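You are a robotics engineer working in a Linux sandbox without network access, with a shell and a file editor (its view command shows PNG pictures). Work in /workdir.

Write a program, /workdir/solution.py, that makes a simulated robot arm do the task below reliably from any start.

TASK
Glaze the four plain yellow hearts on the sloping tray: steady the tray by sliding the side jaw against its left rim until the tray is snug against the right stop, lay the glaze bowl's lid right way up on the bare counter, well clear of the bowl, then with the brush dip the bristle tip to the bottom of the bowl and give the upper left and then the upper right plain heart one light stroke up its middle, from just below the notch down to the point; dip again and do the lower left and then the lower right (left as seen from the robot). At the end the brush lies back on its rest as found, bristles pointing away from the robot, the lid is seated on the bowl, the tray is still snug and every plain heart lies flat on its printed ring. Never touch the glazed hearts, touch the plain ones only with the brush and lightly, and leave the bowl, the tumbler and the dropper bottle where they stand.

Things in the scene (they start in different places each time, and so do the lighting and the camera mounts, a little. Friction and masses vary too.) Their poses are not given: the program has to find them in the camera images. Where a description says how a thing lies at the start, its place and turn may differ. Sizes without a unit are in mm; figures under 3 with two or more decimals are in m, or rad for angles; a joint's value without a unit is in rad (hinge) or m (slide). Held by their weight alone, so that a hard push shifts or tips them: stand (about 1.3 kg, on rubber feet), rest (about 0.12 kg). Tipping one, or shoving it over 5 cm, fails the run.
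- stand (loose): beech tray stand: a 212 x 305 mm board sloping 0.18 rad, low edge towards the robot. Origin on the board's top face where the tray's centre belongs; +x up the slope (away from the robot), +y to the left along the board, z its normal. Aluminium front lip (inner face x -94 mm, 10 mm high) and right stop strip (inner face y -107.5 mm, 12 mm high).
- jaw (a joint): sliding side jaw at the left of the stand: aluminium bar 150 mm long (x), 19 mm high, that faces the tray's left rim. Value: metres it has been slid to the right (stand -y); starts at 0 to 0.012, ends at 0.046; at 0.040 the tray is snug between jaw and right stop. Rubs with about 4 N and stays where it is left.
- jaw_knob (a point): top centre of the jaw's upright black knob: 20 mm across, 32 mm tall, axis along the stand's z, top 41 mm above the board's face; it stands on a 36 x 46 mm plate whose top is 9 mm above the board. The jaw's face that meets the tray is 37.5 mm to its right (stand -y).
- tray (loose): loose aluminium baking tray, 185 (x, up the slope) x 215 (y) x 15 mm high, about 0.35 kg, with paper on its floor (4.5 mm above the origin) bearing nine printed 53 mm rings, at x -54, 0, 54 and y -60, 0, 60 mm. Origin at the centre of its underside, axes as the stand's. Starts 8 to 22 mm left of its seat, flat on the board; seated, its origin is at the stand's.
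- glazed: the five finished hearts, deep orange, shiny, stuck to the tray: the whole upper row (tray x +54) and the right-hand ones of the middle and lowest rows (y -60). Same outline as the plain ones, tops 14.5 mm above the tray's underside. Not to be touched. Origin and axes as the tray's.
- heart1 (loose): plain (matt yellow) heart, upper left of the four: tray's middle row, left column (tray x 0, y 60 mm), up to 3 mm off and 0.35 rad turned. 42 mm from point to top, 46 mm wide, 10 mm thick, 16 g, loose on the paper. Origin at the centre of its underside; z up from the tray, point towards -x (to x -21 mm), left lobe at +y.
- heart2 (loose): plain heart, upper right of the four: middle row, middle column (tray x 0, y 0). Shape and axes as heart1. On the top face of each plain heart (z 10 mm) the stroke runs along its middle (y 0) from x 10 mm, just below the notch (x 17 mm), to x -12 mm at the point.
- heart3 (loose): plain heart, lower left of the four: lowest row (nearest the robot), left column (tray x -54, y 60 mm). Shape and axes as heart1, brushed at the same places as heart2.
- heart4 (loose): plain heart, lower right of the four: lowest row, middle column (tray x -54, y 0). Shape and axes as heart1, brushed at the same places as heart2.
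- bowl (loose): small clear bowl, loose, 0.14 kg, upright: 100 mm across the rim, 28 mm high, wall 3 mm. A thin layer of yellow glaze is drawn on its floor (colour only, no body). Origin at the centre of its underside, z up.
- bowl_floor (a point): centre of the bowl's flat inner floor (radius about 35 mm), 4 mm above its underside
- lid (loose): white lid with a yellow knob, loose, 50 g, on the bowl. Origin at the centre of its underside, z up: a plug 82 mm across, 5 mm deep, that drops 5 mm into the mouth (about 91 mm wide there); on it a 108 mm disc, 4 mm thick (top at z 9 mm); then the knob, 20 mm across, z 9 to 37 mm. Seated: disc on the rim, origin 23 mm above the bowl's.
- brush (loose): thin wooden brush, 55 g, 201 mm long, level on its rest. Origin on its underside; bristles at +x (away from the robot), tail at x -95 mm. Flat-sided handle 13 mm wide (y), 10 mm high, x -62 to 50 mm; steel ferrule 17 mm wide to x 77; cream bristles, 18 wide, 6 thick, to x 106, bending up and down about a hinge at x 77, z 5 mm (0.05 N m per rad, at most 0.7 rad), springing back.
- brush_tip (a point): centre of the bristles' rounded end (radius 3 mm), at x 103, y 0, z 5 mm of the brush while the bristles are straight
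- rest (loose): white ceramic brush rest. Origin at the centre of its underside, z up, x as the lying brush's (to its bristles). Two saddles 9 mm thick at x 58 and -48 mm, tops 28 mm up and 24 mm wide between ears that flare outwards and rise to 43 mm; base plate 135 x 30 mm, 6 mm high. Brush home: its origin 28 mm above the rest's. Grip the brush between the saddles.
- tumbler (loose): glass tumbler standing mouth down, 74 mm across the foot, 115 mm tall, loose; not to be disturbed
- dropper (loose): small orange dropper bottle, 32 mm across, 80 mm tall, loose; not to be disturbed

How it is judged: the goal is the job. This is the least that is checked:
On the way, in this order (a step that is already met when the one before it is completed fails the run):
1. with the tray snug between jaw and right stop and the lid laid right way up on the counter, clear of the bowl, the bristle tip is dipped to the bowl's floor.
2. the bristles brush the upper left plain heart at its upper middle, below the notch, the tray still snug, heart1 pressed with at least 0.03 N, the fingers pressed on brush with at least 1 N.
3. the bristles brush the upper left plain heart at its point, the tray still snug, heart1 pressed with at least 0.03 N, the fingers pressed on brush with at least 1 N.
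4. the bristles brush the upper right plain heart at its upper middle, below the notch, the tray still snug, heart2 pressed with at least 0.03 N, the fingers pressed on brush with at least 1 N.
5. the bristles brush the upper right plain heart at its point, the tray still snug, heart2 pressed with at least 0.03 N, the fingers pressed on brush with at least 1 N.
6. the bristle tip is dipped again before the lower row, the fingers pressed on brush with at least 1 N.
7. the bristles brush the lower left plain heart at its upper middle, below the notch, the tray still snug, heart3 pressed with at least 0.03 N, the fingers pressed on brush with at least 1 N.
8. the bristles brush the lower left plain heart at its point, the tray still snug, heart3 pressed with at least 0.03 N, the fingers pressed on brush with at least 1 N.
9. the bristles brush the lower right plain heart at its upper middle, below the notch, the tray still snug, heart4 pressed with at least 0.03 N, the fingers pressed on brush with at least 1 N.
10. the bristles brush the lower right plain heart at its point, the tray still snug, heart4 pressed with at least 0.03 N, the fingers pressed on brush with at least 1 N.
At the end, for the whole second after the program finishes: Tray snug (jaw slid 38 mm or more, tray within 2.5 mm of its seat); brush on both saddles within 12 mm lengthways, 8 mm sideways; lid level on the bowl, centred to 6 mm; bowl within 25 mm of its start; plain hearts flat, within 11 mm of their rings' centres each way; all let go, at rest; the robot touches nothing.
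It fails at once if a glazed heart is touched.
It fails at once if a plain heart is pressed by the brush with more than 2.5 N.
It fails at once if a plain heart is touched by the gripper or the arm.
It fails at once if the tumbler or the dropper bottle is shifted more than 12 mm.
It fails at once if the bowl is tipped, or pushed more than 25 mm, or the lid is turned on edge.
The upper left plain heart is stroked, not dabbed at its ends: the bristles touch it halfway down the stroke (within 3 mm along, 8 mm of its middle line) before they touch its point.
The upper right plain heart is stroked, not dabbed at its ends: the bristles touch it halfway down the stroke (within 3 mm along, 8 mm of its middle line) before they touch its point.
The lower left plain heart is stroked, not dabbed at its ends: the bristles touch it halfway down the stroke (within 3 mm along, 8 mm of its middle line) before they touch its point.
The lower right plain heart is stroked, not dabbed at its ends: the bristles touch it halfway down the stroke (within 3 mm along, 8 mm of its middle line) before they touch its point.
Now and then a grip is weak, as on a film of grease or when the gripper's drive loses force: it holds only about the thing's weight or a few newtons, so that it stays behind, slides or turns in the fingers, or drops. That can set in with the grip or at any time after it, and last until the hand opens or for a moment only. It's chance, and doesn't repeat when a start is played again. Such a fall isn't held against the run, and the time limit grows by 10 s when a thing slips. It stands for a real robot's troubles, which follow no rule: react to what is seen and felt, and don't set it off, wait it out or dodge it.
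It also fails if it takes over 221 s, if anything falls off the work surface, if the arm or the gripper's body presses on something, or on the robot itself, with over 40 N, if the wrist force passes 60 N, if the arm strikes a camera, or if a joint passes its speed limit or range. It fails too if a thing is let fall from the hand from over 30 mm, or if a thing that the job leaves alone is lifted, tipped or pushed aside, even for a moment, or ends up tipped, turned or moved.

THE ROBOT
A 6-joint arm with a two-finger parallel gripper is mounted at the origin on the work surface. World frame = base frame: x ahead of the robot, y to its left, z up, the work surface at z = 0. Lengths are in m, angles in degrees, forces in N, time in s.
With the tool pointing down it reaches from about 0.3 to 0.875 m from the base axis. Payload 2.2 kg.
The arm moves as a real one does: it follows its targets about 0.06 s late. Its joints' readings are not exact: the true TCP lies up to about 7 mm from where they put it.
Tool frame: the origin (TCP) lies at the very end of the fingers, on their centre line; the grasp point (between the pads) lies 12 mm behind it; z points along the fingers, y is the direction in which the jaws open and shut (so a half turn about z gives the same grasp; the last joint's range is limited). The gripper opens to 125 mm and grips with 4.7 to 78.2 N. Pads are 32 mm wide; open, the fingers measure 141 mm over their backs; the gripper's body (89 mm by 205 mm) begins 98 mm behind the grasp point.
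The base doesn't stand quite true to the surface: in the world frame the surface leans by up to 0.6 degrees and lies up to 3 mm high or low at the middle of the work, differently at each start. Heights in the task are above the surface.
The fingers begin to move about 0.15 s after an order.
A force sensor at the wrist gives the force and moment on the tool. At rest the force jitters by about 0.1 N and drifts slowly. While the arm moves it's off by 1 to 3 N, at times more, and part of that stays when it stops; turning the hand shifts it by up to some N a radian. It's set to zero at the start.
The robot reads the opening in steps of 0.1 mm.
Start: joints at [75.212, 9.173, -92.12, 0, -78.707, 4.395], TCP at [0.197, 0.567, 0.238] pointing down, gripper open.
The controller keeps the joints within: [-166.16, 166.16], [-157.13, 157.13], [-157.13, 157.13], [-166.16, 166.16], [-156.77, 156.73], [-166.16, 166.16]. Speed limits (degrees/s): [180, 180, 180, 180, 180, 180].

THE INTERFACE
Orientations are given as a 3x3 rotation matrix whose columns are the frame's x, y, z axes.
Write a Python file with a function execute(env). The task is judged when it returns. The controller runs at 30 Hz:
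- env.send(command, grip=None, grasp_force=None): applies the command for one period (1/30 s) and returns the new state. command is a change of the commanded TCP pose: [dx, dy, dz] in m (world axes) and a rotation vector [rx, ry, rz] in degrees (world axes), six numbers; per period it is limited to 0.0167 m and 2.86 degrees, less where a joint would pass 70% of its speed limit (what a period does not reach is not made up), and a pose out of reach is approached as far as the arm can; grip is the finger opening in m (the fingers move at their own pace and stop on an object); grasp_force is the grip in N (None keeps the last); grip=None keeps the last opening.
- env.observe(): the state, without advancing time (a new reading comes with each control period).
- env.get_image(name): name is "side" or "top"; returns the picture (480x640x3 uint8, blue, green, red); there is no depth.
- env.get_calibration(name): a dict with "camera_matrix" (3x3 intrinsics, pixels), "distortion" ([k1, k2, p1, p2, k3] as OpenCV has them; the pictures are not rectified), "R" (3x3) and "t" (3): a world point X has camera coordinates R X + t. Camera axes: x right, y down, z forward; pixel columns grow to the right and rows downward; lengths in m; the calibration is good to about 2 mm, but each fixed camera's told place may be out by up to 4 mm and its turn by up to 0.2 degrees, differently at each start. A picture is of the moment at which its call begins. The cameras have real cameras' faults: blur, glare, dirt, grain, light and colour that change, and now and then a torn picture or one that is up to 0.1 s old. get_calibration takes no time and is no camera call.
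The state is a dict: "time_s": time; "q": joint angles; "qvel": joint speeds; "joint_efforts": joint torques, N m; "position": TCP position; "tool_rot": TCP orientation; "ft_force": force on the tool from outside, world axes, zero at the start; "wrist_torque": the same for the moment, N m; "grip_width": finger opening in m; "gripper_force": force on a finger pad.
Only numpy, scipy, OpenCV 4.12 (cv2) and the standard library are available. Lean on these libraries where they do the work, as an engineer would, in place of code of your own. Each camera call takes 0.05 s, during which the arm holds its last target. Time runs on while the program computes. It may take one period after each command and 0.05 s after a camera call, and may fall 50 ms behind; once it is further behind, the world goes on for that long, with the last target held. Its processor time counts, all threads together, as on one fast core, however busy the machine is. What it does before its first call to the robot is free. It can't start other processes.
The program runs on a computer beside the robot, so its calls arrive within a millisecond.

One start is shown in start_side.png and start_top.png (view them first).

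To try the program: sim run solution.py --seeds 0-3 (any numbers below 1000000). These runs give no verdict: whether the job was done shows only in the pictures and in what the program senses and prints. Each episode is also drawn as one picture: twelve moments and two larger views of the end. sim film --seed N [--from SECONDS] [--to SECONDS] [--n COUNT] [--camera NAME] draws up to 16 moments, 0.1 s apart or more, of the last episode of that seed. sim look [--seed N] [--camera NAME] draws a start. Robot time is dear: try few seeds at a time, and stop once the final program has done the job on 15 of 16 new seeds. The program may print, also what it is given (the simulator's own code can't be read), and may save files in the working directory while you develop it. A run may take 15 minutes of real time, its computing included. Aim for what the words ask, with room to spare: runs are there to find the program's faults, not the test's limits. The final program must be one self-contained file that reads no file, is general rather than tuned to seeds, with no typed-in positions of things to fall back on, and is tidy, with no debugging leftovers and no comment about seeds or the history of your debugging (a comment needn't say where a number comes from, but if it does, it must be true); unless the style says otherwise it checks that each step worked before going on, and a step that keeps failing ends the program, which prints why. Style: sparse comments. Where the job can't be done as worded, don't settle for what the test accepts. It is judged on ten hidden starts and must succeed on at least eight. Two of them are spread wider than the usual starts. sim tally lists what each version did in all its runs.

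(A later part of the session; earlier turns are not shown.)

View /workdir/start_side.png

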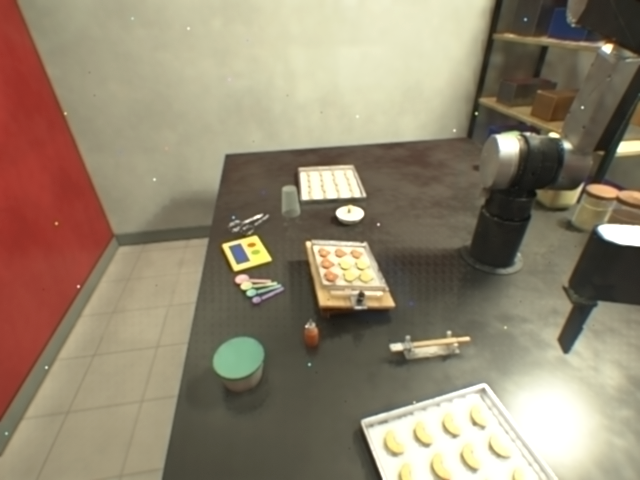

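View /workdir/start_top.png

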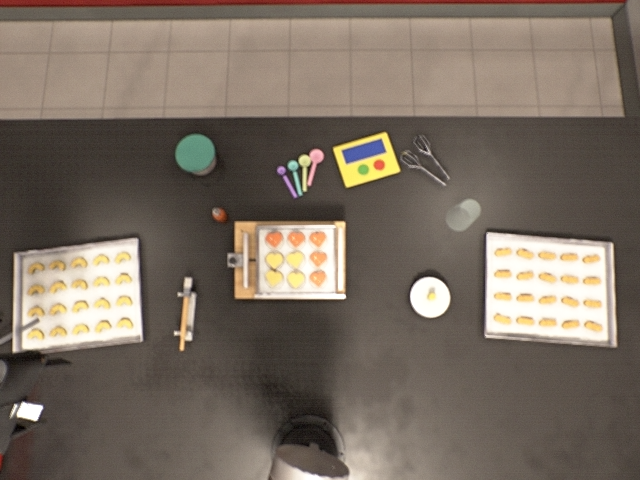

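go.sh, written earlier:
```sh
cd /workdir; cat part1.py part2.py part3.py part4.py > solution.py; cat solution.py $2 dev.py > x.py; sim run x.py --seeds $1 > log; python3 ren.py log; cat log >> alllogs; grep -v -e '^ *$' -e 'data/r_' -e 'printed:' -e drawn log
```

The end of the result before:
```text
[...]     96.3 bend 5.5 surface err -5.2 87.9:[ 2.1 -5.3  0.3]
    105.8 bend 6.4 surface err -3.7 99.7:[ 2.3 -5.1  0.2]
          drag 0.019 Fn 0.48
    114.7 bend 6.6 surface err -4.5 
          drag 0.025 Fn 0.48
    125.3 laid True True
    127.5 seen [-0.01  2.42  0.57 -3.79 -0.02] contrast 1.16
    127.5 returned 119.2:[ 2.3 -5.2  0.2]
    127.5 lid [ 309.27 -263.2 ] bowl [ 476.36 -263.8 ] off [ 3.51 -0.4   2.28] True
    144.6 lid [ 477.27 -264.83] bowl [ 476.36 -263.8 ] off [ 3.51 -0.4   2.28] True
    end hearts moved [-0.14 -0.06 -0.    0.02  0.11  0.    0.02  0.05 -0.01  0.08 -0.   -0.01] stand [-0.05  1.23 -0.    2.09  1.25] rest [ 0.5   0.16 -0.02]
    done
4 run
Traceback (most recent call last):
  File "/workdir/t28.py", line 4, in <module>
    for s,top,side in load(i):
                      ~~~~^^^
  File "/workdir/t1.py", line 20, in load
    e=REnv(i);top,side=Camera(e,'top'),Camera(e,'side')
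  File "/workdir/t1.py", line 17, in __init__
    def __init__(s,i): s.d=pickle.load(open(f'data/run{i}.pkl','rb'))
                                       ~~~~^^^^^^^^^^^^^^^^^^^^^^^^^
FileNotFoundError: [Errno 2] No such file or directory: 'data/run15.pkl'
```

```bash
cd /workdir && export OMP_NUM_THREADS=1 OPENBLAS_NUM_THREADS=1; cat > t29.py <<'E'
from t1 import *
A=[];B=[]
for k,(s,top,side) in enumerate(load(130)):
    if k>1:break
    st=(495.88,36.31,-.03,15.14,11.33) if k==0 else (495.77,45.15,-.04,-6.31,51.17)
    A+=[overlay(top,[],(496,70,50),170,120,4),overlay(top,stand_model(*st),(496,70,50),170,120,4)]
    for _ in range(4): st=fit_stand(top,st);print(st)
cv2.imwrite('pics/b.png',np.vstack([np.hstack(A[:2]),np.hstack(A[2:])]))
E
python3 t29.py; python3 pl.py 8 26 130
```

View /workdir/pics/b.png

View /workdir/pics/a.png

```text
[495.89  36.58  -0.03  14.92  11.9 ]
[495.91  37.25  -0.03  14.27  12.52]
[496.04  40.51  -0.03  10.98  15.74]
[496.34  46.67  -0.04   4.93  21.88]
[495.71  46.39  -0.04  -4.33  52.42]
[495.66  46.54  -0.04  -3.48  52.57]
[495.68  46.61  -0.04  -3.33  52.63]
[495.68  46.63  -0.04  -3.28  52.65]
[('look', 0.0), ('look', 25.9), ('look', 45.8), ('held', 56.7), ('held', 68.3), ('held', 87.9), ('held', 99.7), ('held', 119.2), ('look', 127.5), ('look', 127.5), ('look', 144.6)]
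```

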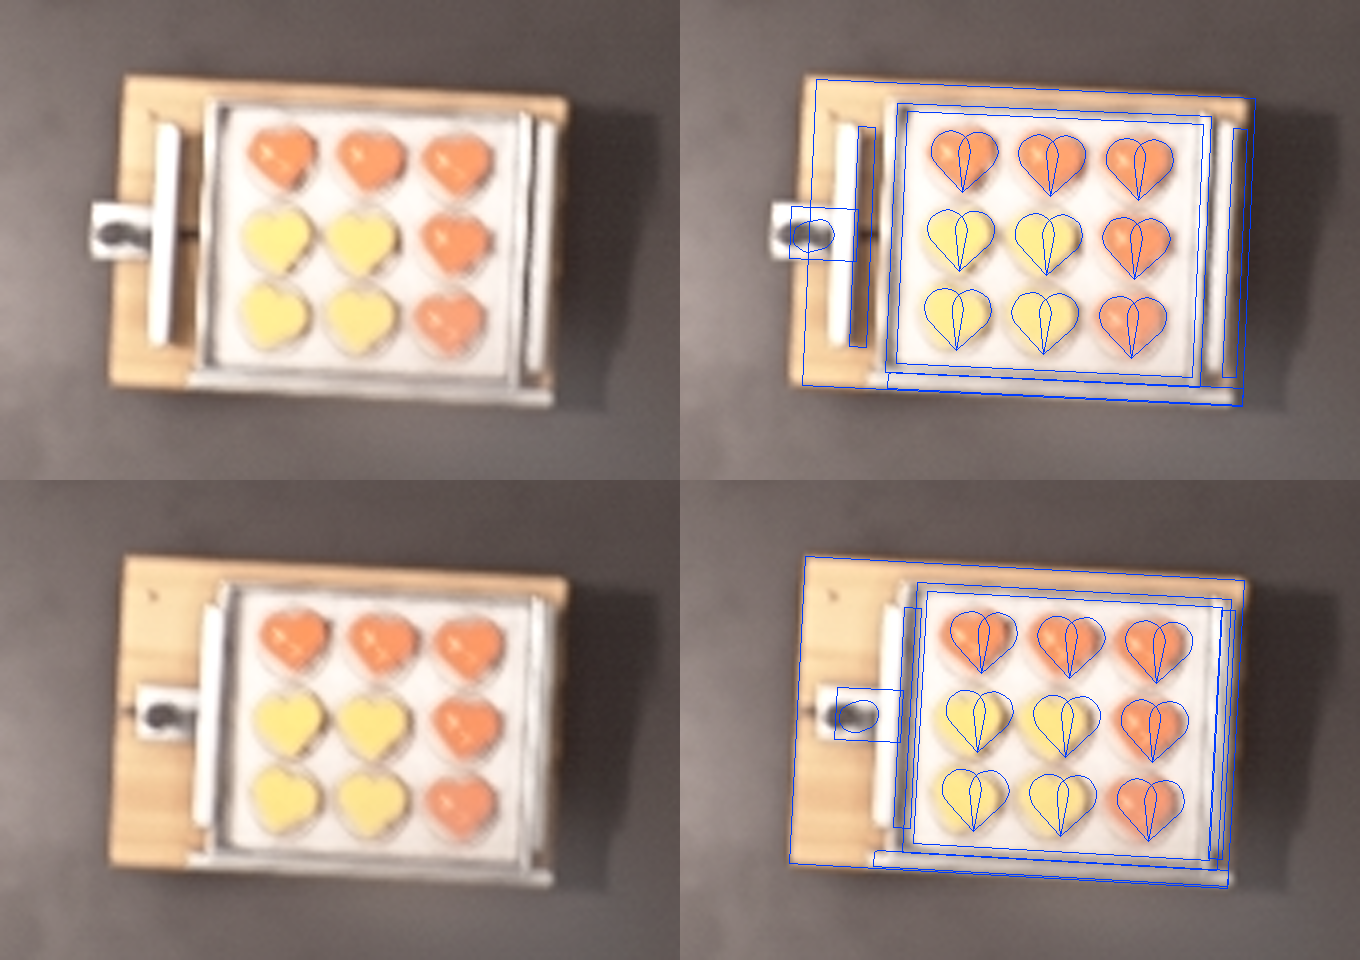

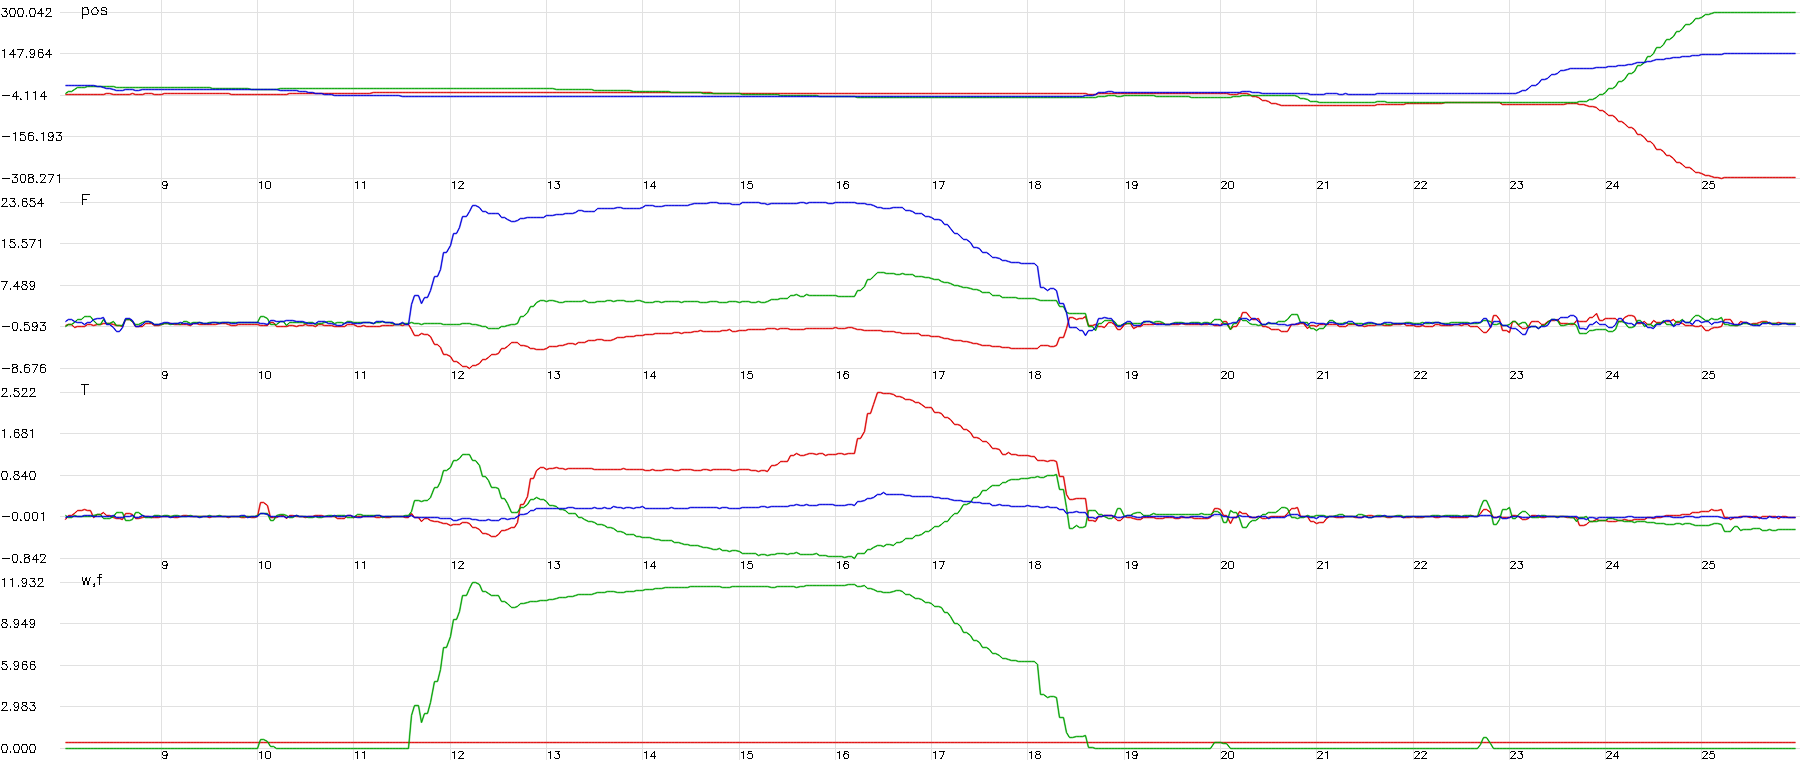

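```bash
cd /workdir && export OMP_NUM_THREADS=1 OPENBLAS_NUM_THREADS=1; cp solution.py prev.py; python3 - <<'E'
from ed import sub
sub('part2.py',('''    x, y, _ = apply(pose(x, y, 0, yaw), (HEART_TOP * SLOPE, -15, 0))
    return fit_stand(top, (x, y, yaw, 15, 6))
''','''    fits = [fit_stand(top, (*apply(pose(x, y, 0, yaw), (HEART_TOP * SLOPE, -gap, 0))[:2], yaw, gap, 6))
            for gap in (8, 15, 22)]
    region = stand_model(*fits[1])
    patch = Patch(top, region, region, margin=8)
    return min(fits, key=lambda stand: np.abs(patch.misfit(stand_model(*stand))).sum())
'''))
sub('part4.py',('((0, 0, 49), (0, 35, 49), (0, 35, 34))','((0, 0, 49), (0, 40, 49), (0, 40, 34))'),('arm.touch(-left, 34, "the jaw\'s knob")','arm.touch(-left, 46, "the jaw\'s knob")'))
E
cat > t30.py <<'E'
from t1 import *
import os
P={};exec(open('prev.py').read(),P)
def cams():
    for i in range(44):
        c=Camera(Env(i),'top');c.shoot(8);yield i,c,None
    for i in range(100,131):
        G=load(i);s,c,d=next(G);yield i,c,G
R=[];tt=0
for i,top,G in cams():
    a=P['find_stand'](top);t=time.process_time();b=find_stand(top);tt=max(tt,time.process_time()-t)
    c=b*np.nan
    if G: next(G);c=fit_stand(top,(*b[:3],0,40))
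    R.append([*b[3:],*(c-b)[:2],*c[3:]])
    if np.abs(a-b).max()>1.5 or abs(c[1]-b[1])>2 or b[4]<-3 or b[4]>14: print(i,a,b,c)
print(np.nanmin(R,0),np.nanmax(R,0),tt)
E
python3 t30.py
```

```text
0 [471.35  31.87  -0.19  15.2    6.31] [471.46  31.84  -0.2   15.22  10.94] [nan nan nan nan nan]
4 [558.77  17.33  -0.17  21.49  -2.59] [558.73  17.08  -0.17  21.74   6.52] [nan nan nan nan nan]
6 [570.79 100.23  -0.05  18.54   2.61] [570.77 100.1   -0.05  18.65  11.62] [nan nan nan nan nan]
7 [606.31 -50.42  -0.11   8.42  13.68] [606.35 -50.2   -0.11   8.17   3.7 ] [nan nan nan nan nan]
8 [544.5  -51.87   0.11  17.09   4.1 ] [544.48 -51.92   0.11  17.14  10.42] [nan nan nan nan nan]
9 [590.19  41.35   0.11  17.85   6.29] [590.23  40.78   0.11  18.34  10.74] [nan nan nan nan nan]
14 [528.55   7.34   0.15  22.01  -3.78] [528.63   7.28   0.15  22.07   8.76] [nan nan nan nan nan]
16 [552.14  38.98  -0.06  25.26  -3.2 ] [552.15  38.98  -0.06  25.18   7.63] [nan nan nan nan nan]
18 [605.54 -55.15  -0.17  17.97   1.86] [605.44 -55.66  -0.17  18.61  10.83] [nan nan nan nan nan]
24 [491.39  60.61   0.    18.14  -0.68] [491.35  60.59   0.    18.2    8.33] [nan nan nan nan nan]
26 [542.18  95.61   0.08  17.8    1.17] [542.18  95.41   0.08  18.    10.24] [nan nan nan nan nan]
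32 [635.04 -69.18  -0.07  19.78   4.75] [635.06 -69.16  -0.07  19.81   7.96] [nan nan nan nan nan]
34 [498.45  -2.35   0.06  24.84  -4.35] [498.48  -2.35   0.06  24.83   5.92] [nan nan nan nan nan]
37 [537.52 -44.48   0.08  20.02   2.35] [537.5  -44.6    0.08  20.19   7.06] [nan nan nan nan nan]
38 [586.18 -43.18   0.05  24.31  -1.27] [586.2  -43.17   0.05  24.19  10.13] [nan nan nan nan nan]
41 [581.23 -34.06   0.13  17.19   1.14] [581.21 -34.18   0.14  17.42   8.87] [nan nan nan nan nan]
43 [603.03 -30.56   0.14  19.02   6.42] [603.08 -30.61   0.14  19.05   7.93] [nan nan nan nan nan]
100 [572.85   9.72  -0.18  20.04   5.35] [572.78   9.56  -0.18  20.2   12.04] [572.15   8.8   -0.18   1.98  39.06]
101 [468.79  69.54   0.04  24.79  -6.13] [468.8   69.47   0.04  24.81   4.41] [467.71  69.33   0.04   4.91  41.68]
102 [482.21 -24.66  -0.08  24.4   -3.52] [482.24 -24.68  -0.08  24.35   8.59] [481.21 -24.82  -0.08   3.38  29.4 ]
103 [486.61   7.21   0.14  12.5   10.93] [486.67   7.67   0.14  12.13   8.83] [486.37   6.63   0.14   0.88  39.95]
111 [486.79  44.7    0.06  24.09  -0.87] [486.77  44.68   0.06  23.99   8.95] [485.87  44.61   0.06   5.07  40.81]
122 [570.14  36.58  -0.12  17.75   2.59] [570.07  36.43  -0.12  17.88  11.52] [569.57  35.99  -0.12  -0.17  40.67]
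129 [516.68 -70.31   0.16  23.83  -0.72] [516.66 -70.37   0.16  23.85   9.31] [516.06 -70.5    0.16   2.91  35.03]
130 [495.87  36.39  -0.03  15.05  11.41] [496.42  46.96  -0.04   4.6   11.28] [495.71  46.93  -0.04  -4.33  41.89]
[ 4.6  -0.99 -1.76 -1.63 -4.33 29.4 ] [26.06 13.48  0.56  0.55  5.07 41.89] 2.7418890240000025
```

```bash
cd /workdir && export OMP_NUM_THREADS=1 OPENBLAS_NUM_THREADS=1; cat > t31.py <<'E'
from t1 import *
P={};exec(open('prev.py').read(),P);R=[]
for i in [100,101,102,103,111,122,129,130,123,124,125,126,127,128]:
    L=pickle.load(open(f'data/run{i}.pkl','rb'))['L'];s,top,_=next(load(i));a=P['find_stand'](top);b=find_stand(top)
    g=np.array([s['gripper_force'] for s in L]);ks=[k for k in range(12,900) if g[k]>.002 and g[k-8:k].max()<.002]
    y=[(inv(stand_pose(*b[:3]))@np.r_[L[k]['position']*1e3,1])[1] for k in ks]
    print(i,np.round(y[:5],1),'true',round(40-(y[1]-y[3]),1),'old',round(a[4],1),'new',round(b[4],1))
E
python3 t31.py
```

```text
100 [179.4 199.9 201.5 171.6 153.1] true 11.7 old 5.4 new 12.0
101 [184.6 204.2 206.  167.9 149.4] true 3.7 old -6.1 new 4.4
102 [184.6 195.6 197.3 163.8 145.4] true 8.2 old -3.5 new 8.6
103 [173.4 187.9 189.4 158.  139.7] true 10.1 old 10.9 new 8.8
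111 [184.5 203.8 205.6 173.1 154.6] true 9.3 old -0.9 new 8.9
122 [182.7 196.9 198.7 166.7 148.8] true 9.8 old 2.6 new 11.5
129 [185.2 196.4 199.2 166.6 148.6] true 10.1 old -0.7 new 9.3
130 [162.6 189.9 192.3 159.8 141.3] true 9.9 old 11.4 new 11.3
123 [182.2 198.1 200.6 161.1 143.3] true 2.9 old 3.0 new 3.0
124 [176.6 200.  202.3 168.7 150.9] true 8.8 old 8.0 new 8.0
125 [183.7 202.7 205.  164.8 147. ] true 2.1 old 1.5 new 1.5
126 [184.6 207.8 210.2 170.1 152.3] true 2.3 old 0.7 new 0.7
127 [183.3 201.6 204.  166.3 148.5] true 4.7 old 1.7 new 1.7
128 [185.4 204.7 207.1 166.5 148.7] true 1.8 old 0.2 new 0.0
```

```bash
cd /workdir && export OMP_NUM_THREADS=1 OPENBLAS_NUM_THREADS=1; python3 - <<'E'
from ed import sub
sub('part4.py',('''        knob = stand @ pose(0, KNOB_Y - max(self.stand[4], 0))
        arm.fingers(0, 40, wait=False)
        self.go(tool_down(knob @ pose(z=57)))
        height = local(knob, arm.touch(-normal, 32, "the jaw's knob"))[2]
        arm.set_offset(arm.offset + (41 - height) * normal)
''','''        arm.fingers(0, 40, wait=False)
        knob = self.find_knob(stand)
'''),
('''    def push_jaw(self''','''    def find_knob(self, stand):
        """Touch the knob's top, trying to either side if it is missed; returns the frame of its foot."""
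        arm = self.arm
        for across in (0, 15, -15):
            knob = stand @ pose(0, KNOB_Y - max(self.stand[4], 0) + across)
            self.go(tool_down(knob @ pose(z=57)))
            contact = arm.probe(-stand[:3, 2], 30)
            if contact is not None:
                arm.set_offset(arm.offset + (41 - local(knob, contact)[2]) * stand[:3, 2])
                return knob
        raise Failed("the jaw's knob is not where it was seen")

    def push_jaw(self'''))
E
cat > f.sh <<'E'
bash go.sh $1 | grep -v -e view -e 'q3 min' -e picked -e laid -e returned
E
bash f.sh 131-134; md5sum solution.py; bash f.sh 135-138; awk 'length>120' solution.py
```

```text
seed 131: ran (147.58 s, 4.53 s of it while the program computed)
  peaks (forces smoothed over 0.04 s; joint_speed as a share of its limit): {'wrist_N': 24.2, 'joint_speed': 0.41}
    0.0 stand [482.43  34.15  -0.14  23.92   0.24] lid [ 507.12 -301.72] rest [467.   329.69  -0.25] place [ 342. -303.]
    21.6 stopped True
    29.3 stand [481.34  34.21  -0.14   3.38  33.81] off [-1.15 -5.54  4.38] hearts [ 2.01  0.66  0.2  -2.26  1.02  0.3  -2.51 -0.47 -0.2  -2.81  1.49  0.2 ]
    49.5 lid [ 342.09 -302.29] bowl [ 507.12 -301.72] off [-1.06 -5.41  4.22] True
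    70.0 bend 5.7 surface err 3.2 62.1:[-0.9  2.7  1.7]
    78.6 bend 6.6 surface err 2.7 73.4:[-1.3  2.8  2.1]
          drag 0.037 Fn 0.62
    86.1 bend 6.6 surface err 3.9 
          drag 0.037 Fn 0.60
    99.0 bend 5.7 surface err 2.4 91.1:[-1.1  3.   2. ]
    107.6 bend 6.6 surface err 3.2 102.4:[-1.   2.8  2. ]
          drag 0.039 Fn 0.64
    115.2 bend 6.8 surface err 4.1 
          drag 0.032 Fn 0.39
    128.6 seen [ 0.    0.32  1.69 -0.5  -0.01] contrast 1.00
    128.6 lid [ 342.1  -302.29] bowl [ 505.97 -302.78] off [-1.06 -5.41  4.22] True
    144.9 lid [ 507.01 -302.55] bowl [ 505.95 -302.77] off [-1.06 -5.41  4.22] True
    end hearts moved [ 0.02  0.12  0.    0.16 -0.08  0.02 -0.15  0.13 -0.01  0.13  0.08  0.  ] stand [ 0.06  0.04  0.   -0.09 -0.59] rest [ 0.34 -0.03 -0.01]
    done
seed 132: ran (143.07 s, 4.92 s of it while the program computed)
  peaks (forces smoothed over 0.04 s; joint_speed as a share of its limit): {'wrist_N': 25.12, 'joint_speed': 0.46}
    0.0 stand [606.42  49.11   0.15  14.65  12.26] lid [ 480.29 -183.56] rest [389.61 377.88  -0.06] place [ 315. -183.]
    20.4 stopped True
    27.5 stand [606.29  49.61   0.15  -0.98  41.04] off [ 7.51 -3.27  2.16] hearts [-1.99  2.26 -0.19  2.72  0.25  0.2  -2.23  2.25  0.23  0.34 -2.32  0.19]
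    46.7 lid [ 315.28 -182.02] bowl [ 480.29 -183.56] off [ 6.63 -5.56  1.21] True
    65.8 bend 5.6 surface err 1.4 58.4:[0.5 0.6 0. ]
    74.3 bend 6.5 surface err 2.7 69.1:[ 0.6  0.8 -0. ]
          drag 0.038 Fn 0.61
    81.9 bend 6.5 surface err 3.8 
          drag 0.021 Fn 0.49
    94.9 bend 5.6 surface err 1.6 87.1:[0.9 0.8 0.1]
    103.4 bend 6.7 surface err 3.8 98.2:[0.7 0.9 0. ]
          drag 0.024 Fn 0.67
    110.8 bend 6.5 surface err 3.8 
          drag 0.020 Fn 0.37
    124.1 seen [ 1.59  2.92 -1.4  -3.74 -0.01] contrast 1.07
    124.1 lid [ 315.33 -182.03] bowl [ 481.09 -182.56] off [ 6.63 -5.56  1.21] True
    140.1 lid [ 483.45 -183.53] bowl [ 481.07 -182.55] off [ 6.63 -5.56  1.21] False
    end hearts moved [-0.17  0.02 -0.01  0.02 -0.01  0.02  0.05  0.17  0.    0.12  0.25  0.01] stand [ 0.03  0.14  0.   -0.21  0.12] rest [ 0.45 -0.37 -0.01]
    done
seed 133: ran (148.54 s, 3.76 s of it while the program computed)
  peaks (forces smoothed over 0.04 s; joint_speed as a share of its limit): {'wrist_N': 24.78, 'joint_speed': 0.55}
    0.0 stand [689.27  68.02   0.03  17.68   7.77] lid [ 622.95 -232.72] rest [440.92 292.52  -0.18] place [ 456. -234.]
    20.3 stopped True
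    27.4 stand [688.56  67.36   0.03  -1.91  38.9 ] off [ 7.67 -3.54  5.56] hearts [ 0.54  0.74 -0.17  0.89 -1.3   0.18 -1.34 -2.32  0.27  1.56 -1.3   0.05]
    47.2 lid [ 456.99 -232.41] bowl [ 622.95 -232.72] off [ 7.28 -4.58  4.06] True
    67.6 bend 5.1 surface err -2.4 58.9:[ 3.9 -2.3  0.4]
    77.2 bend 5.2 surface err -0.5 70.8:[ 4.  -2.1  0.3]
          drag 0.034 Fn 0.61
    86.0 bend 6.8 surface err -0.8 
          drag 0.028 Fn 0.55
    98.7 bend 5.8 surface err -2.1 90.7:[ 4.  -2.1  0.1]
    107.7 bend 6.8 surface err -1.3 101.9:[ 3.8 -2.2  0.3]
          drag 0.039 Fn 0.63
    115.7 bend 6.8 surface err 0.3 
          drag 0.028 Fn 0.45
    129.1 seen [-0.36  1.22  0.68 -1.6  -0.01] contrast 1.07
    129.1 lid [ 456.97 -232.41] bowl [ 622.39 -233.78] off [ 7.28 -4.58  4.06] True
    145.9 lid [ 623.56 -234.48] bowl [ 622.38 -233.78] off [ 7.28 -4.58  4.06] True
    end hearts moved [ 0.1  -0.03 -0.02  0.1  -0.04  0.01  0.01 -0.04  0.01 -0.01  0.09  0.01] stand [ 0.02 -0.01 -0.   -0.08 -0.04] rest [-0.33  0.2  -0.02]
    done
seed 134: ran (146.47 s, 5.86 s of it while the program computed)
  peaks (forces smoothed over 0.04 s; joint_speed as a share of its limit): {'wrist_N': 25.09, 'joint_speed': 0.37}
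    0.0 stand [568.39 -21.25   0.11  24.59   4.12] lid [ 475.66 -248.2 ] rest [523.97 220.12   0.  ] place [ 309. -249.]
    21.5 stopped True
    29.3 stand [567.43 -21.37   0.11   5.04  36.39] off [ 1.67 -8.69  4.58] hearts [-0.88  0.01 -0.35 -1.4   1.51 -0.13 -0.27 -2.95 -0.19 -2.35 -0.48 -0.1 ]
    49.4 lid [ 309.36 -249.05] bowl [ 475.66 -248.2 ] off [ 2.   -8.04  6.58] False
    68.4 bend 5.8 surface err 5.4 61.5:[0.4 0.9 0.7]
    77.2 bend 6.8 surface err 1.0 71.7:[ 1.1 -1.4  2. ]
          drag 0.027 Fn 0.52
    85.2 bend 7.0 surface err 0.8 
          drag 0.028 Fn 0.62
    97.6 bend 6.0 surface err 1.1 90.0:[ 1.3 -1.6  2.1]
    106.2 bend 6.8 surface err 1.3 100.8:[ 1.3 -1.5  2.1]
          drag 0.032 Fn 0.64
    114.2 bend 7.0 surface err 0.8 
          drag 0.028 Fn 0.66
    127.3 seen [ 0.03 -0.96  1.16  1.7  -0.01] contrast 0.99
    127.3 lid [ 309.34 -249.07] bowl [ 475.24 -249.02] off [ 2.   -8.04  6.58] False
    143.5 lid [ 475.17 -248.85] bowl [ 475.19 -249.06] off [ 2.   -8.04  6.58] True
    end hearts moved [-0.09 -0.11  0.    0.2  -0.04 -0.01 -0.01  0.02  0.01 -0.08 -0.39  0.01] stand [-0.04 -0.02 -0.    0.33 -0.73] rest [ 0.49 -0.12 -0.01]
    done
4 run
656ea5fe5a56c989dfbb779708103cc9  solution.py
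seed 135: ran (94.62 s, 3.67 s of it while the program computed)
  peaks (forces smoothed over 0.04 s; joint_speed as a share of its limit): {'wrist_N': 25.68, 'joint_speed': 0.41}
    0.0 stand [565.25   8.21   0.2   17.06   4.06] lid [ 577.5  -250.16] rest [452.26 373.3   -0.01] place [ 411. -249.]
    21.1 stopped True
    28.8 stand [564.95   7.35   0.2   -2.45  39.93] off [ 1.71 -7.26  7.1 ] hearts [ 0.62 -0.95 -0.32  2.43 -2.14  0.29  0.28 -2.43 -0.11 -1.19 -2.91  0.11]
    48.1 lid [ 410.97 -248.48] bowl [ 577.5  -250.16] off [ 1.35 -8.1   3.44] True
    60.0 s, dipping: the brush needs a new grip
    69.6 s, dipping: the brush needs a new grip
    79.1 s, dipping: the brush needs a new grip
    86.2 s, dipping: the grip has gone weak
    93.0 s, dipping: the brush needs a new grip
    stopped: dipping keeps failing
    60.0:[  5.4 -17.8   0.2] 69.6:[  5.3 -18.1   0.1] 79.1:[  5.3 -18.4   0.1] 93.0:[  5.2 -18.5   0.1]
seed 136: ran (151.12 s, 6.33 s of it while the program computed)
  peaks (forces smoothed over 0.04 s; joint_speed as a share of its limit): {'wrist_N': 24.93, 'joint_speed': 0.41}
    0.0 stand [549.73  -8.58  -0.05  22.63   9.49] lid [ 616.94 -233.86] rest [401.5  258.3    0.07] place [ 450. -234.]
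    23.2 stopped True
    30.6 stand [549.57  -8.71  -0.05   1.71  39.12] off [ 5.   -0.08  3.8 ] hearts [ 2.14 -1.21 -0.25  0.39  0.3   0.2  -0.7   0.85  0.32  3.18 -2.37  0.03]
    50.5 lid [ 449.75 -233.3 ] bowl [ 616.94 -233.86] off [ 4.98 -0.13  5.65] True
    70.6 bend 6.0 surface err -0.3 62.3:[ 1.1 -1.7  0.3]
    79.8 bend 6.8 surface err -1.0 73.9:[ 1.8 -1.4  0.3]
          drag 0.034 Fn 0.58
    88.1 bend 7.0 surface err -0.4 
          drag 0.023 Fn 0.33
    100.9 bend 6.2 surface err -1.8 92.8:[ 1.8 -1.4  0.4]
    110.0 bend 6.8 surface err -0.6 104.3:[ 1.8 -1.4  0.3]
          drag 0.034 Fn 0.49
    118.2 bend 6.8 surface err -1.0 
          drag 0.031 Fn 0.51
    131.5 seen [-1.03 -1.43  2.72  1.28 -0.01] contrast 1.00
    131.5 lid [ 449.76 -233.38] bowl [ 616.25 -234.32] off [ 4.98 -0.13  5.65] True
    148.5 lid [ 616.88 -235.1 ] bowl [ 616.22 -234.26] off [ 4.98 -0.13  5.65] True
    end hearts moved [-0.2  -0.12  0.   -0.17  0.12  0.01  0.03 -0.04  0.02 -0.17 -0.05 -0.  ] stand [ 0.02 -0.02 -0.    0.02 -0.03] rest [-0.35 -0.56 -0.01]
    done
seed 137: ran (147.87 s, 5.82 s of it while the program computed)
  peaks (forces smoothed over 0.04 s; joint_speed as a share of its limit): {'wrist_N': 25.1, 'joint_speed': 0.65}
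    0.0 stand [639.22  43.92   0.05  17.78   4.59] lid [ 518.65 -230.4 ] rest [402.35 320.34  -0.36] place [ 351. -231.]
    23.0 stopped True
    30.6 stand [639.61  43.6    0.06   2.56  38.94] off [ 2.75 -3.36  5.55] hearts [-0.44  1.59  0.22 -0.9  -1.35  0.09 -1.35  3.12  0.22  2.12 -0.19 -0.24]
    50.5 lid [ 351.65 -230.13] bowl [ 518.65 -230.4 ] off [ 2.69 -3.49  4.23] True
    70.0 bend 5.8 surface err 1.4 62.5:[ 6.8  1.4 -0.8]
    78.5 bend 6.8 surface err 2.2 73.2:[ 6.7  1.7 -0.5]
          drag 0.017 Fn 0.65
    86.2 bend 6.6 surface err 2.0 
          drag 0.008 Fn 0.56
    98.4 bend 5.6 surface err 0.5 90.9:[ 6.9  1.5 -0.6]
    106.8 bend 6.6 surface err 2.5 101.6:[ 6.7  1.7 -0.5]
          drag 0.019 Fn 0.58
    114.6 bend 6.6 surface err 2.7 
          drag 0.022 Fn 0.59
    127.9 seen [-0.56  0.81  3.01 -0.35 -0.01] contrast 0.99
    127.9 lid [ 351.67 -230.12] bowl [ 518.83 -231.76] off [ 2.69 -3.49  4.23] True
    145.0 lid [ 519.11 -232.17] bowl [ 518.84 -231.75] off [ 2.69 -3.49  4.23] True
    end hearts moved [ 0.04 -0.15  0.01  0.95 -0.04  0.    0.21 -0.2   0.01 -3.52  0.29  0.07] stand [ 0.07 -0.    0.    0.05 -0.01] rest [ 0.01  0.19 -0.01]
    done
seed 138: ran (146.55 s, 5.03 s of it while the program computed)
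  peaks (forces smoothed over 0.04 s; joint_speed as a share of its limit): {'wrist_N': 25.74, 'joint_speed': 0.45}
    0.0 stand [547.29  10.06   0.18  15.49  12.82] lid [ 581.99 -247.4 ] rest [392.61 373.84  -0.09] place [ 414. -246.]
    19.8 stopped True
    27.3 stand [547.24   9.15   0.18  -0.    40.98] off [ 4.1  -5.44  6.65] hearts [ 0.12 -1.8  -0.23 -2.41  0.41 -0.14  1.7   0.35 -0.04  1.95 -2.84 -0.35]
    46.9 lid [ 414.33 -245.53] bowl [ 581.99 -247.4 ] off [ 3.88 -5.95  5.89] True
    67.0 bend 5.7 surface err -2.0 59.0:[ 2.2 -1.7  0.3]
    76.0 bend 6.7 surface err -0.5 70.4:[ 2.2 -1.5  0.2]
          drag 0.026 Fn 0.67
    84.1 bend 6.7 surface err -0.2 
          drag 0.023 Fn 0.59
    96.7 bend 5.7 surface err -1.5 88.7:[ 2.2 -1.7  0.4]
    105.6 bend 6.7 surface err -0.2 100.1:[ 2.2 -1.5  0.3]
          drag 0.027 Fn 0.46
    113.5 bend 6.9 surface err 0.9 
          drag 0.010 Fn 0.37
    126.7 seen [ 0.04  0.51  0.39 -0.74 -0.01] contrast 0.98
    126.7 lid [ 414.31 -245.53] bowl [ 582.03 -246.91] off [ 3.88 -5.95  5.89] True
    143.4 lid [ 581.93 -247.02] bowl [ 581.99 -246.92] off [ 3.88 -5.95  5.89] True
    end hearts moved [-0.18  0.02 -0.03  0.43 -0.23  0.   -0.06  0.07 -0.   -0.11  0.25 -0.06] stand [ 0.02 -0.14 -0.    0.04 -0.14] rest [ 0.18 -0.06 -0.01]
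    done
4 run
```

```bash
cd /workdir && export OMP_NUM_THREADS=1 OPENBLAS_NUM_THREADS=1; sed -n '/seed 135/,/seed 136/p' log | grep -e picked -e view -e laid; cat > t32.py <<'E'
from t1 import *
S=[]
for s,top,side in load(135):
    if s['tag']=='look': L=(side.image.copy(),top.image.copy());t0=side.t
    if s['tag']=='held':
        c=apply(s['brush'],(0,0,10))
        a=[overlay(side,p,c,110,90,5) for p in ([],placed(s['brush']@about_grip(*s['slip']),BRUSH),placed(s['brush'],BRUSH)+placed(s['pose'],FINGERS))]
        b=np.hstack([side.image,L[1]]).astype(np.uint8);break
print(side.t,1000*np.array(REnv(135).get_calibration('side')['t']))
a=np.hstack(a);cv2.imwrite('pics/b.png',np.vstack([a,np.pad(b,((0,0),(0,a.shape[1]-b.shape[1]),(0,0)))]))
E
python3 t32.py
```

View /workdir/pics/b.png

```text
    view [-185.   60.  111.]
    57.1 picked [ 1.77 -2.45  9.99] [ 0.4 12. ]
    66.1 laid True True
    66.6 picked [ 1.77 -2.45  9.99] [ 0.4 12. ]
    75.6 laid True True
    76.1 picked [ 1.77 -2.45  9.99] [ 0.4 12. ]
    85.1 laid True True
    85.6 picked [ 1.77 -2.45  9.99] [ 0.4 12. ]
    89.5 laid True True
    90.1 picked [ 1.77 -2.45  9.99] [ 0.4 12. ]
[ 571.16   44.25 1238.81] [ 567.6    50.23 1238.81]
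```

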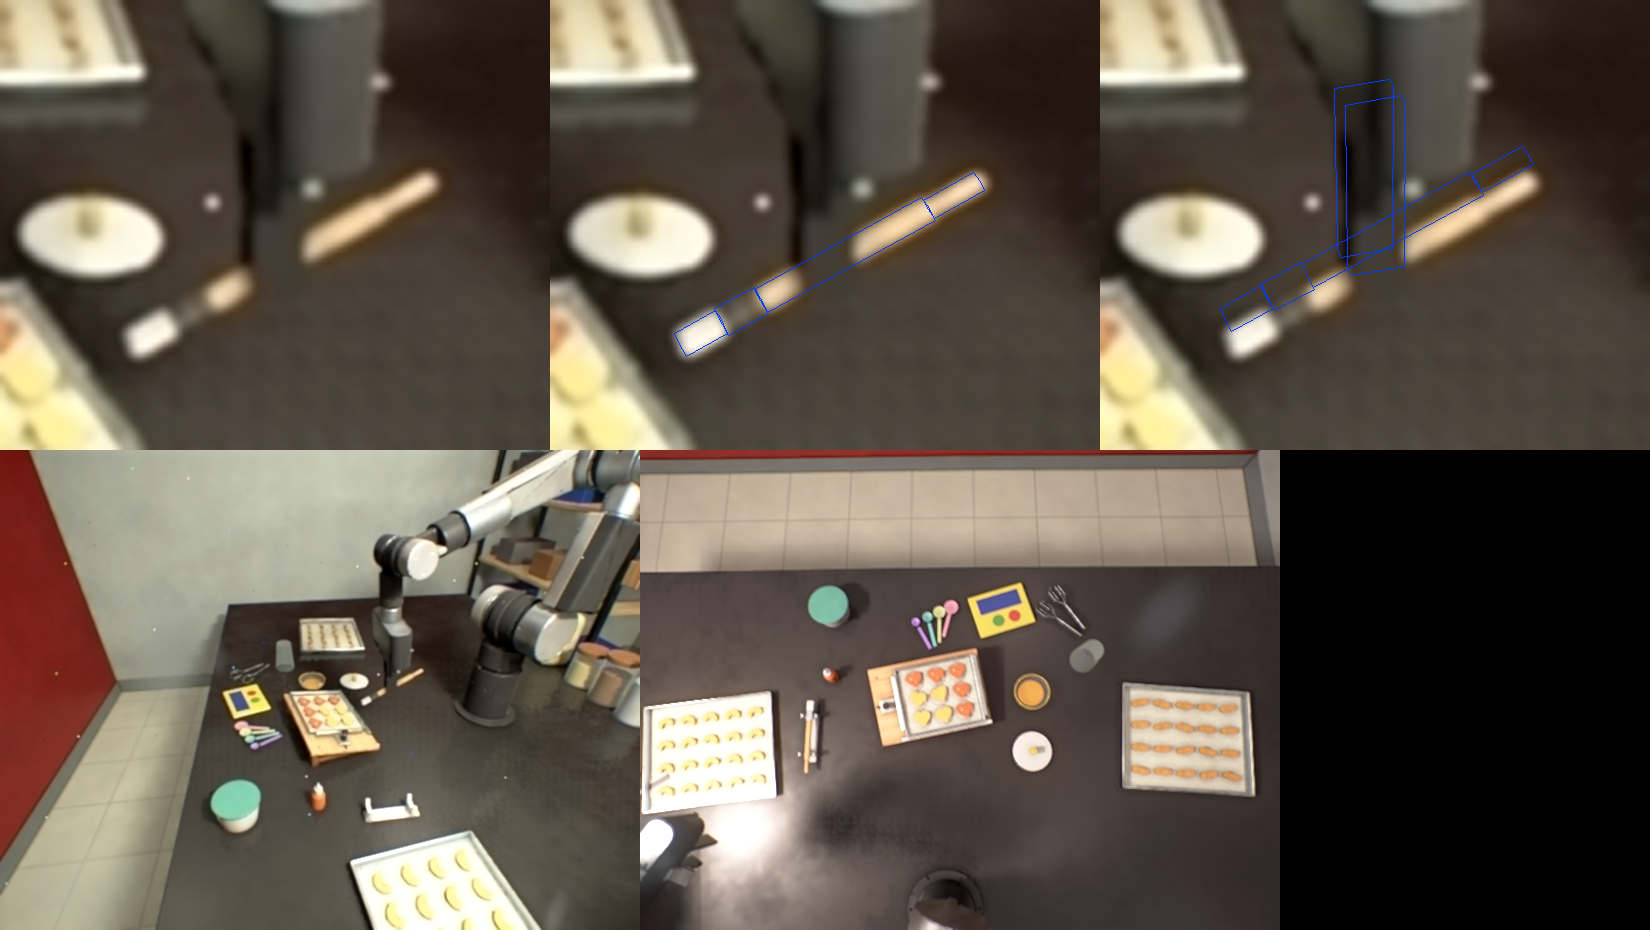

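```bash
cd /workdir && export OMP_NUM_THREADS=1 OPENBLAS_NUM_THREADS=1; cat > t33.py <<'E'
from t1 import *
import re
txt=open('alllogs').read();A=[];R=[]
num=lambda s:np.array(s.split(),float)
for i in range(100,139):
    blk=txt[txt.rfind('seed %d: ran'%i):]
    m=re.search(r'lid \[(.*?)\] rest \[(.*?)\]',blk);lid,rest=num(m[1]),num(m[2])
    st=num(re.findall(r'stand \[(.*?)\] off',blk)[0]);hz=num(re.findall(r'\d:\[(.*?)\]',blk)[1]);se=float((re.findall(r'surface err (\S+)',blk[:blk.find('q3 min')])+[0,0])[1])
    t0=1000*np.array(REnv(i).get_calibration('side')['t']);G=load(i);next(G);s,top,side=next(G);used=(side.t-t0)[:2];side.t=t0.copy()
    tray=stand_pose(*st[:3])
    a=side_shift(side,resting_model(*rest));b=side_shift(side,placed(pose(*lid,23),LID))
    inside=[("",apply(tray,prism(rect(-80,80,-86,88),HEART_TOP)))]
    c=side_shift(side,placed(tray,tray_model(RINGS)),focus=lambda *_:inside,margin=1,by_warmth=True)
    d=side_shift(side,stand_model(*st[:3],0,40))
    print(i,'used',used,'rest',a,'lid',b,'hearts',c,'stand',d,'hold',hz[:2],se);R.append([*used,*a,*b,*c,*d,*hz[:2],se])
    if i in(135,104,111): A+=[overlay(side,resting_model(*rest),(*rest[:2],20),90,50,6),overlay(side,placed(pose(*(a@side.R[:2])),resting_model(*rest)),(*rest[:2],20),90,50,6)]
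np.save('data/sh.npy',R)
cv2.imwrite('pics/b.png',np.vstack([np.hstack(A[k:k+2]) for k in (0,2,4)]))
E
python3 t33.py
```

View /workdir/pics/b.png

```text
100 used [-0.99  4.53] rest [-1.05  4.66] lid [-2.6   3.49] hearts [-2.01  7.95] stand [-2.58  6.6 ] hold [-1.9 -0.4] 3.0
101 used [-1.39  0.15] rest [-1.26 -0.16] lid [-0.57 -3.  ] hearts [2.01 3.71] stand [0.35 3.85] hold [2.4 2.4] 3.0
102 used [-0.89 -8.82] rest [-0.83 -8.7 ] lid [ 3.6  -3.73] hearts [3.46 2.98] stand [-0.79 -2.95] hold [ 0.9 -1. ] -3.7
103 used [ 2.26 -3.62] rest [ 2.35 -3.65] lid [ 0.75 -2.17] hearts [ 1.47 -0.02] stand [3.08 0.27] hold [ 0.8 -1.5] 1.3
104 used [ 0.09 -4.98] rest [ 0.06 -5.02] lid [-3.07 -1.39] hearts [ 1.02 -1.64] stand [-4.46 -0.03] hold [ 2.7 -7.4] -0.4
105 used [  7.29 -10.96] rest [  7.31 -10.95] lid [ 5.25 -7.51] hearts [ 9.94 -2.3 ] stand [ 5.84 -6.02] hold [ 3.  -1.3] -3.7
106 used [-3.11 -0.11] rest [-3.06 -0.15] lid [-2.17  0.24] hearts [-0.77  3.9 ] stand [-1.04  0.97] hold [-4.6 -2.5] 1.3
107 used [4.59 6.57] rest [4.77 6.53] lid [2.16 1.42] hearts [3.44 7.27] stand [3.44 5.61] hold [-5.1  3.2] 5.0
108 used [-1.23  0.93] rest [-1.26  0.69] lid [-1.77  2.14] hearts [0.77 7.34] stand [-0.57  3.56] hold [-0.3  1. ] 1.2
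109 used [1.45 5.59] rest [1.4  5.45] lid [2.66 0.94] hearts [2.52 8.33] stand [2.65 3.47] hold [2.5 2.5] 2.4
110 used [-11.6   -6.72] rest [-11.6   -6.73] lid [-11.49  -9.69] hearts [-9.7  -2.75] stand [-10.74  -4.74] hold [-0.2  3. ] 5.0
111 used [-2.04  2.87] rest [-1.67  2.63] lid [-4.85  0.06] hearts [-2.2   4.33] stand [-3.79  4.3 ] hold [ 0.1 -7.6] -4.3
112 used [-0.41 -2.24] rest [-0.44 -2.13] lid [ 0.97 -3.13] hearts [2.73 0.18] stand [ 1.27 -1.42] hold [ 4.4 -0.4] 1.5
113 used [ 2.24 -7.84] rest [ 2.25 -7.63] lid [ 1.1  -3.92] hearts [ 2.15 -1.04] stand [ 1.77 -1.99] hold [ 0.1 -2.6] -2.9
114 used [0.68 5.04] rest [0.61 4.99] lid [-0.4 -0.5] hearts [1.59 4.93] stand [0.71 1.58] hold [0.8 2.3] 6.8
115 used [-3.16 -3.  ] rest [-3.23 -2.97] lid [-1.19 -0.86] hearts [-0.68  5.2 ] stand [-2.09  2.06] hold [ 2.5 -1.8] -1.9
116 used [-2.6  -4.05] rest [-2.55 -4.11] lid [-2.82 -2.04] hearts [-1.5  -2.09] stand [-1.29 -1.57] hold [-2.2 -2.2] 0.3
117 used [-0.34 -5.02] rest [-0.12 -5.07] lid [-1.63  0.37] hearts [2.42 4.33] stand [-1.88  0.33] hold [ 2.3 -0.6] -1.7
118 used [-3.95 -2.65] rest [-3.77 -2.65] lid [-2.07  2.05] hearts [-2.41  1.88] stand [-2.13  1.23] hold [-3.7 -2.3] 0.4
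119 used [-0.49  1.12] rest [-0.55  0.95] lid [-0.37  3.83] hearts [-0.8   9.57] stand [-0.65  4.88] hold [-3.7 -1.1] -1.1
120 used [-0.98  4.82] rest [-0.96  5.07] lid [-2.37  2.86] hearts [-1.5 10. ] stand [-1.39  6.74] hold [-2.   1.3] 2.9
121 used [-4.18  3.67] rest [-4.12  3.68] lid [-9.9   6.46] hearts [-3.88  9.3 ] stand [-6.92  2.73] hold [-2.7 -0.3] 1.2
122 used [-3.98 -2.88] rest [-3.98 -2.88] lid [-3.91 -4.92] hearts [-1.91 -0.5 ] stand [-3.12 -2.72] hold [ 1.6 -0. ] 2.2
123 used [ -0.71 -10.69] rest [ -0.71 -10.65] lid [ 3.2  -6.32] hearts [ 3.63 -3.57] stand [ 2.57 -5.6 ] hold [ 3.2 -2.6] -2.8
124 used [ 8.82 -0.82] rest [ 8.23 -0.39] lid [10.83 -0.22] hearts [-9.01  2.44] stand [12.41  2.53] hold [-4.9  3.5] 1.6
125 used [-1.79  0.21] rest [-1.78  0.21] lid [0.94 0.41] hearts [0.94 4.19] stand [-0.29  1.28] hold [-3.6 -1.7] 1.2
126 used [1.09 1.47] rest [1.06 1.41] lid [ 0.39 -2.18] hearts [5.35 3.99] stand [2.42 1.55] hold [-0.1  1.3] 4.0
127 used [ 1.41 -3.58] rest [ 1.4  -3.55] lid [ 1.32 -3.58] hearts [5.29 3.09] stand [ 1.92 -1.65] hold [ 0.7 -0. ] 0.5
128 used [-0.82 -1.33] rest [-0.66 -0.87] lid [-0.66  2.04] hearts [-0.59  6.26] stand [-0.28  3.92] hold [ 2.1 -1.5] -2.0
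129 used [-1.87 -8.05] rest [-1.79 -7.92] lid [ 1.8  -6.13] hearts [ 1.11 -4.34] stand [ 1.14 -3.2 ] hold [0.4 4.9] 1.2
130 used [-4.43 -9.99] rest [-4.44 -9.99] lid [-0.93 -3.6 ] hearts [ 0.23 -2.43] stand [ 0.24 -3.7 ] hold [ 2.1 -5.3] -4.0
131 used [0.42 1.28] rest [0.64 1.19] lid [ 0.32 -0.75] hearts [0.12 5.05] stand [0.76 3.79] hold [-1.3  2.8] 2.7
132 used [ 4.58 -0.68] rest [ 4.54 -0.66] lid [ 3.68 -1.59] hearts [6.2  1.33] stand [ 5.05 -1.1 ] hold [0.6 0.8] 2.7
133 used [ 4.64 -3.67] rest [ 4.64 -3.65] lid [ 6.73 -3.7 ] hearts [ 7.98 -0.51] stand [ 7.17 -0.44] hold [ 4.  -2.1] -0.5
134 used [0.22 1.31] rest [0.25 1.13] lid [0.79 1.93] hearts [3.13 7.75] stand [0.24 5.51] hold [ 1.1 -1.4] 1.0
135 used [-3.45 -5.99] rest [-3.45 -5.76] lid [4.69 5.23] hearts [3.46 9.22] stand [4.77 7.44] hold [  5.3 -18.1] 0.0
136 used [ 1.94 -0.72] rest [ 1.71 -0.77] lid [1.74 0.87] hearts [3.21 7.09] stand [1.81 3.33] hold [ 1.8 -1.4] -1.0
137 used [-4.63 -5.03] rest [-4.59 -5.1 ] lid [-5.21 -6.67] hearts [-0.06 -1.02] stand [-2.44 -3.18] hold [6.7 1.7] 2.2
138 used [0.26 3.58] rest [0.24 3.56] lid [0.63 1.89] hearts [1.25 7.5 ] stand [-0.35  2.44] hold [ 2.2 -1.5] -0.5
```

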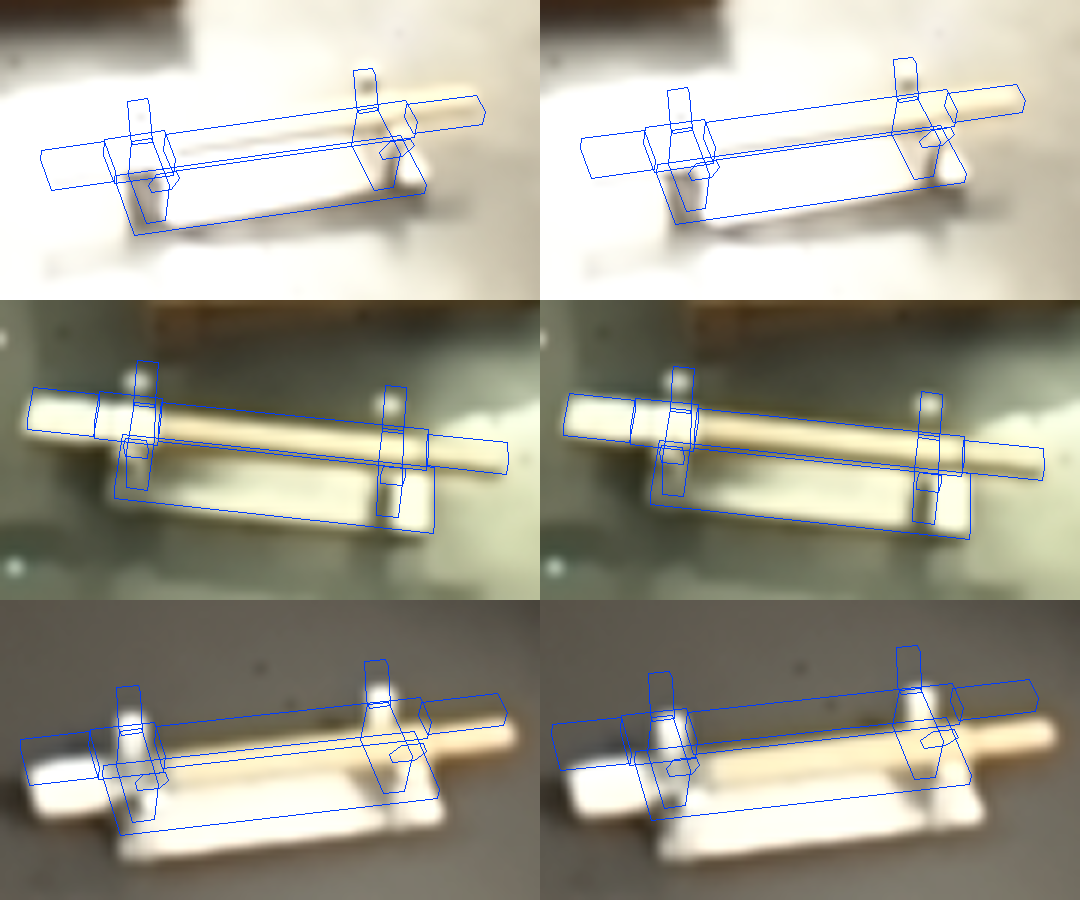

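```bash
cd /workdir && python3 - <<'E'
import numpy as np
np.set_printoptions(precision=2,suppress=True,linewidth=200)
R=np.load('data/sh.npy');R=np.delete(R,35,0)
u=R[:,1];c=dict(rest=R[:,3],lid=R[:,5],hearts=R[:,7],stand=R[:,9]);se=R[:,-1];hz=R[:,-2]
c['lid+stand']=(c['lid']+c['stand'])/2;c['mean3']=(c['lid']+c['stand']+c['rest'])/3;c['med3']=np.median([c['lid'],c['stand'],c['rest']],0);c['rest+stand']=(c['rest']+c['stand'])/2
for k,v in c.items():
    e=se+1.1*(v-u);h=hz+1.05*(v-u);print(k,'se %.1f %.1f [%.1f %.1f]'%(e.mean(),e.std(),e.min(),e.max()),'hold %.1f %.1f [%.1f %.1f]'%(h.mean(),h.std(),h.min(),h.max()))
print(np.c_[R[:,6]-R[:,8],R[:,6]-R[:,4],R[:,6]-R[:,2]].T)
E
```

```text
rest se 0.6 2.6 [-4.6 6.7] hold -0.5 2.7 [-7.9 5.0]
lid se 1.1 2.2 [-7.4 5.6] hold -0.0 3.0 [-10.5 6.9]
hearts se 5.9 2.2 [-2.7 9.4] hold 4.5 3.4 [-6.1 11.4]
stand se 3.4 2.1 [-2.7 7.2] hold 2.1 3.0 [-6.1 10.0]
lid+stand se 2.3 1.9 [-5.1 5.1] hold 1.1 2.8 [-8.3 8.5]
mean3 se 1.7 1.7 [-4.9 4.6] hold 0.5 2.5 [-8.2 7.3]
med3 se 2.0 1.8 [-4.6 5.0] hold 0.7 2.5 [-7.9 6.9]
rest+stand se 2.0 2.0 [-3.6 6.1] hold 0.8 2.5 [-7.0 7.5]
[[  0.57   1.66   4.25  -1.61   5.49   4.11   0.26   0.     1.34  -0.13   1.04   1.59   1.47   0.38   0.88   1.41  -0.22   4.31  -0.28  -0.15  -0.11   3.04   1.2    1.07 -21.42   1.23   2.93   3.37
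   -0.3   -0.02  -0.01  -0.64   1.15   0.82   2.9    1.4    2.38   1.6 ]
 [  0.59   2.58  -0.13   0.72   4.09   4.7    1.4    1.28   2.55  -0.15   1.79   2.65   1.76   1.04   1.99   0.51   1.32   4.05  -0.34  -0.43   0.87   6.03   2.     0.43 -19.83   0.     4.96   3.97
    0.07  -0.69   1.15  -0.21   2.52   1.25   2.34   1.47   5.15   0.63]
 [ -0.96   3.27   4.29  -0.88   0.96   2.63   2.29  -1.33   2.03   1.12   1.9   -0.53   3.17  -0.11   0.97   2.54   1.04   2.54   1.36  -0.25  -0.54   0.24   2.06   4.35 -17.24   2.72   4.3    3.89
    0.08   2.9    4.67  -0.52   1.66   3.35   2.88   1.51   4.53   1.02]]
```

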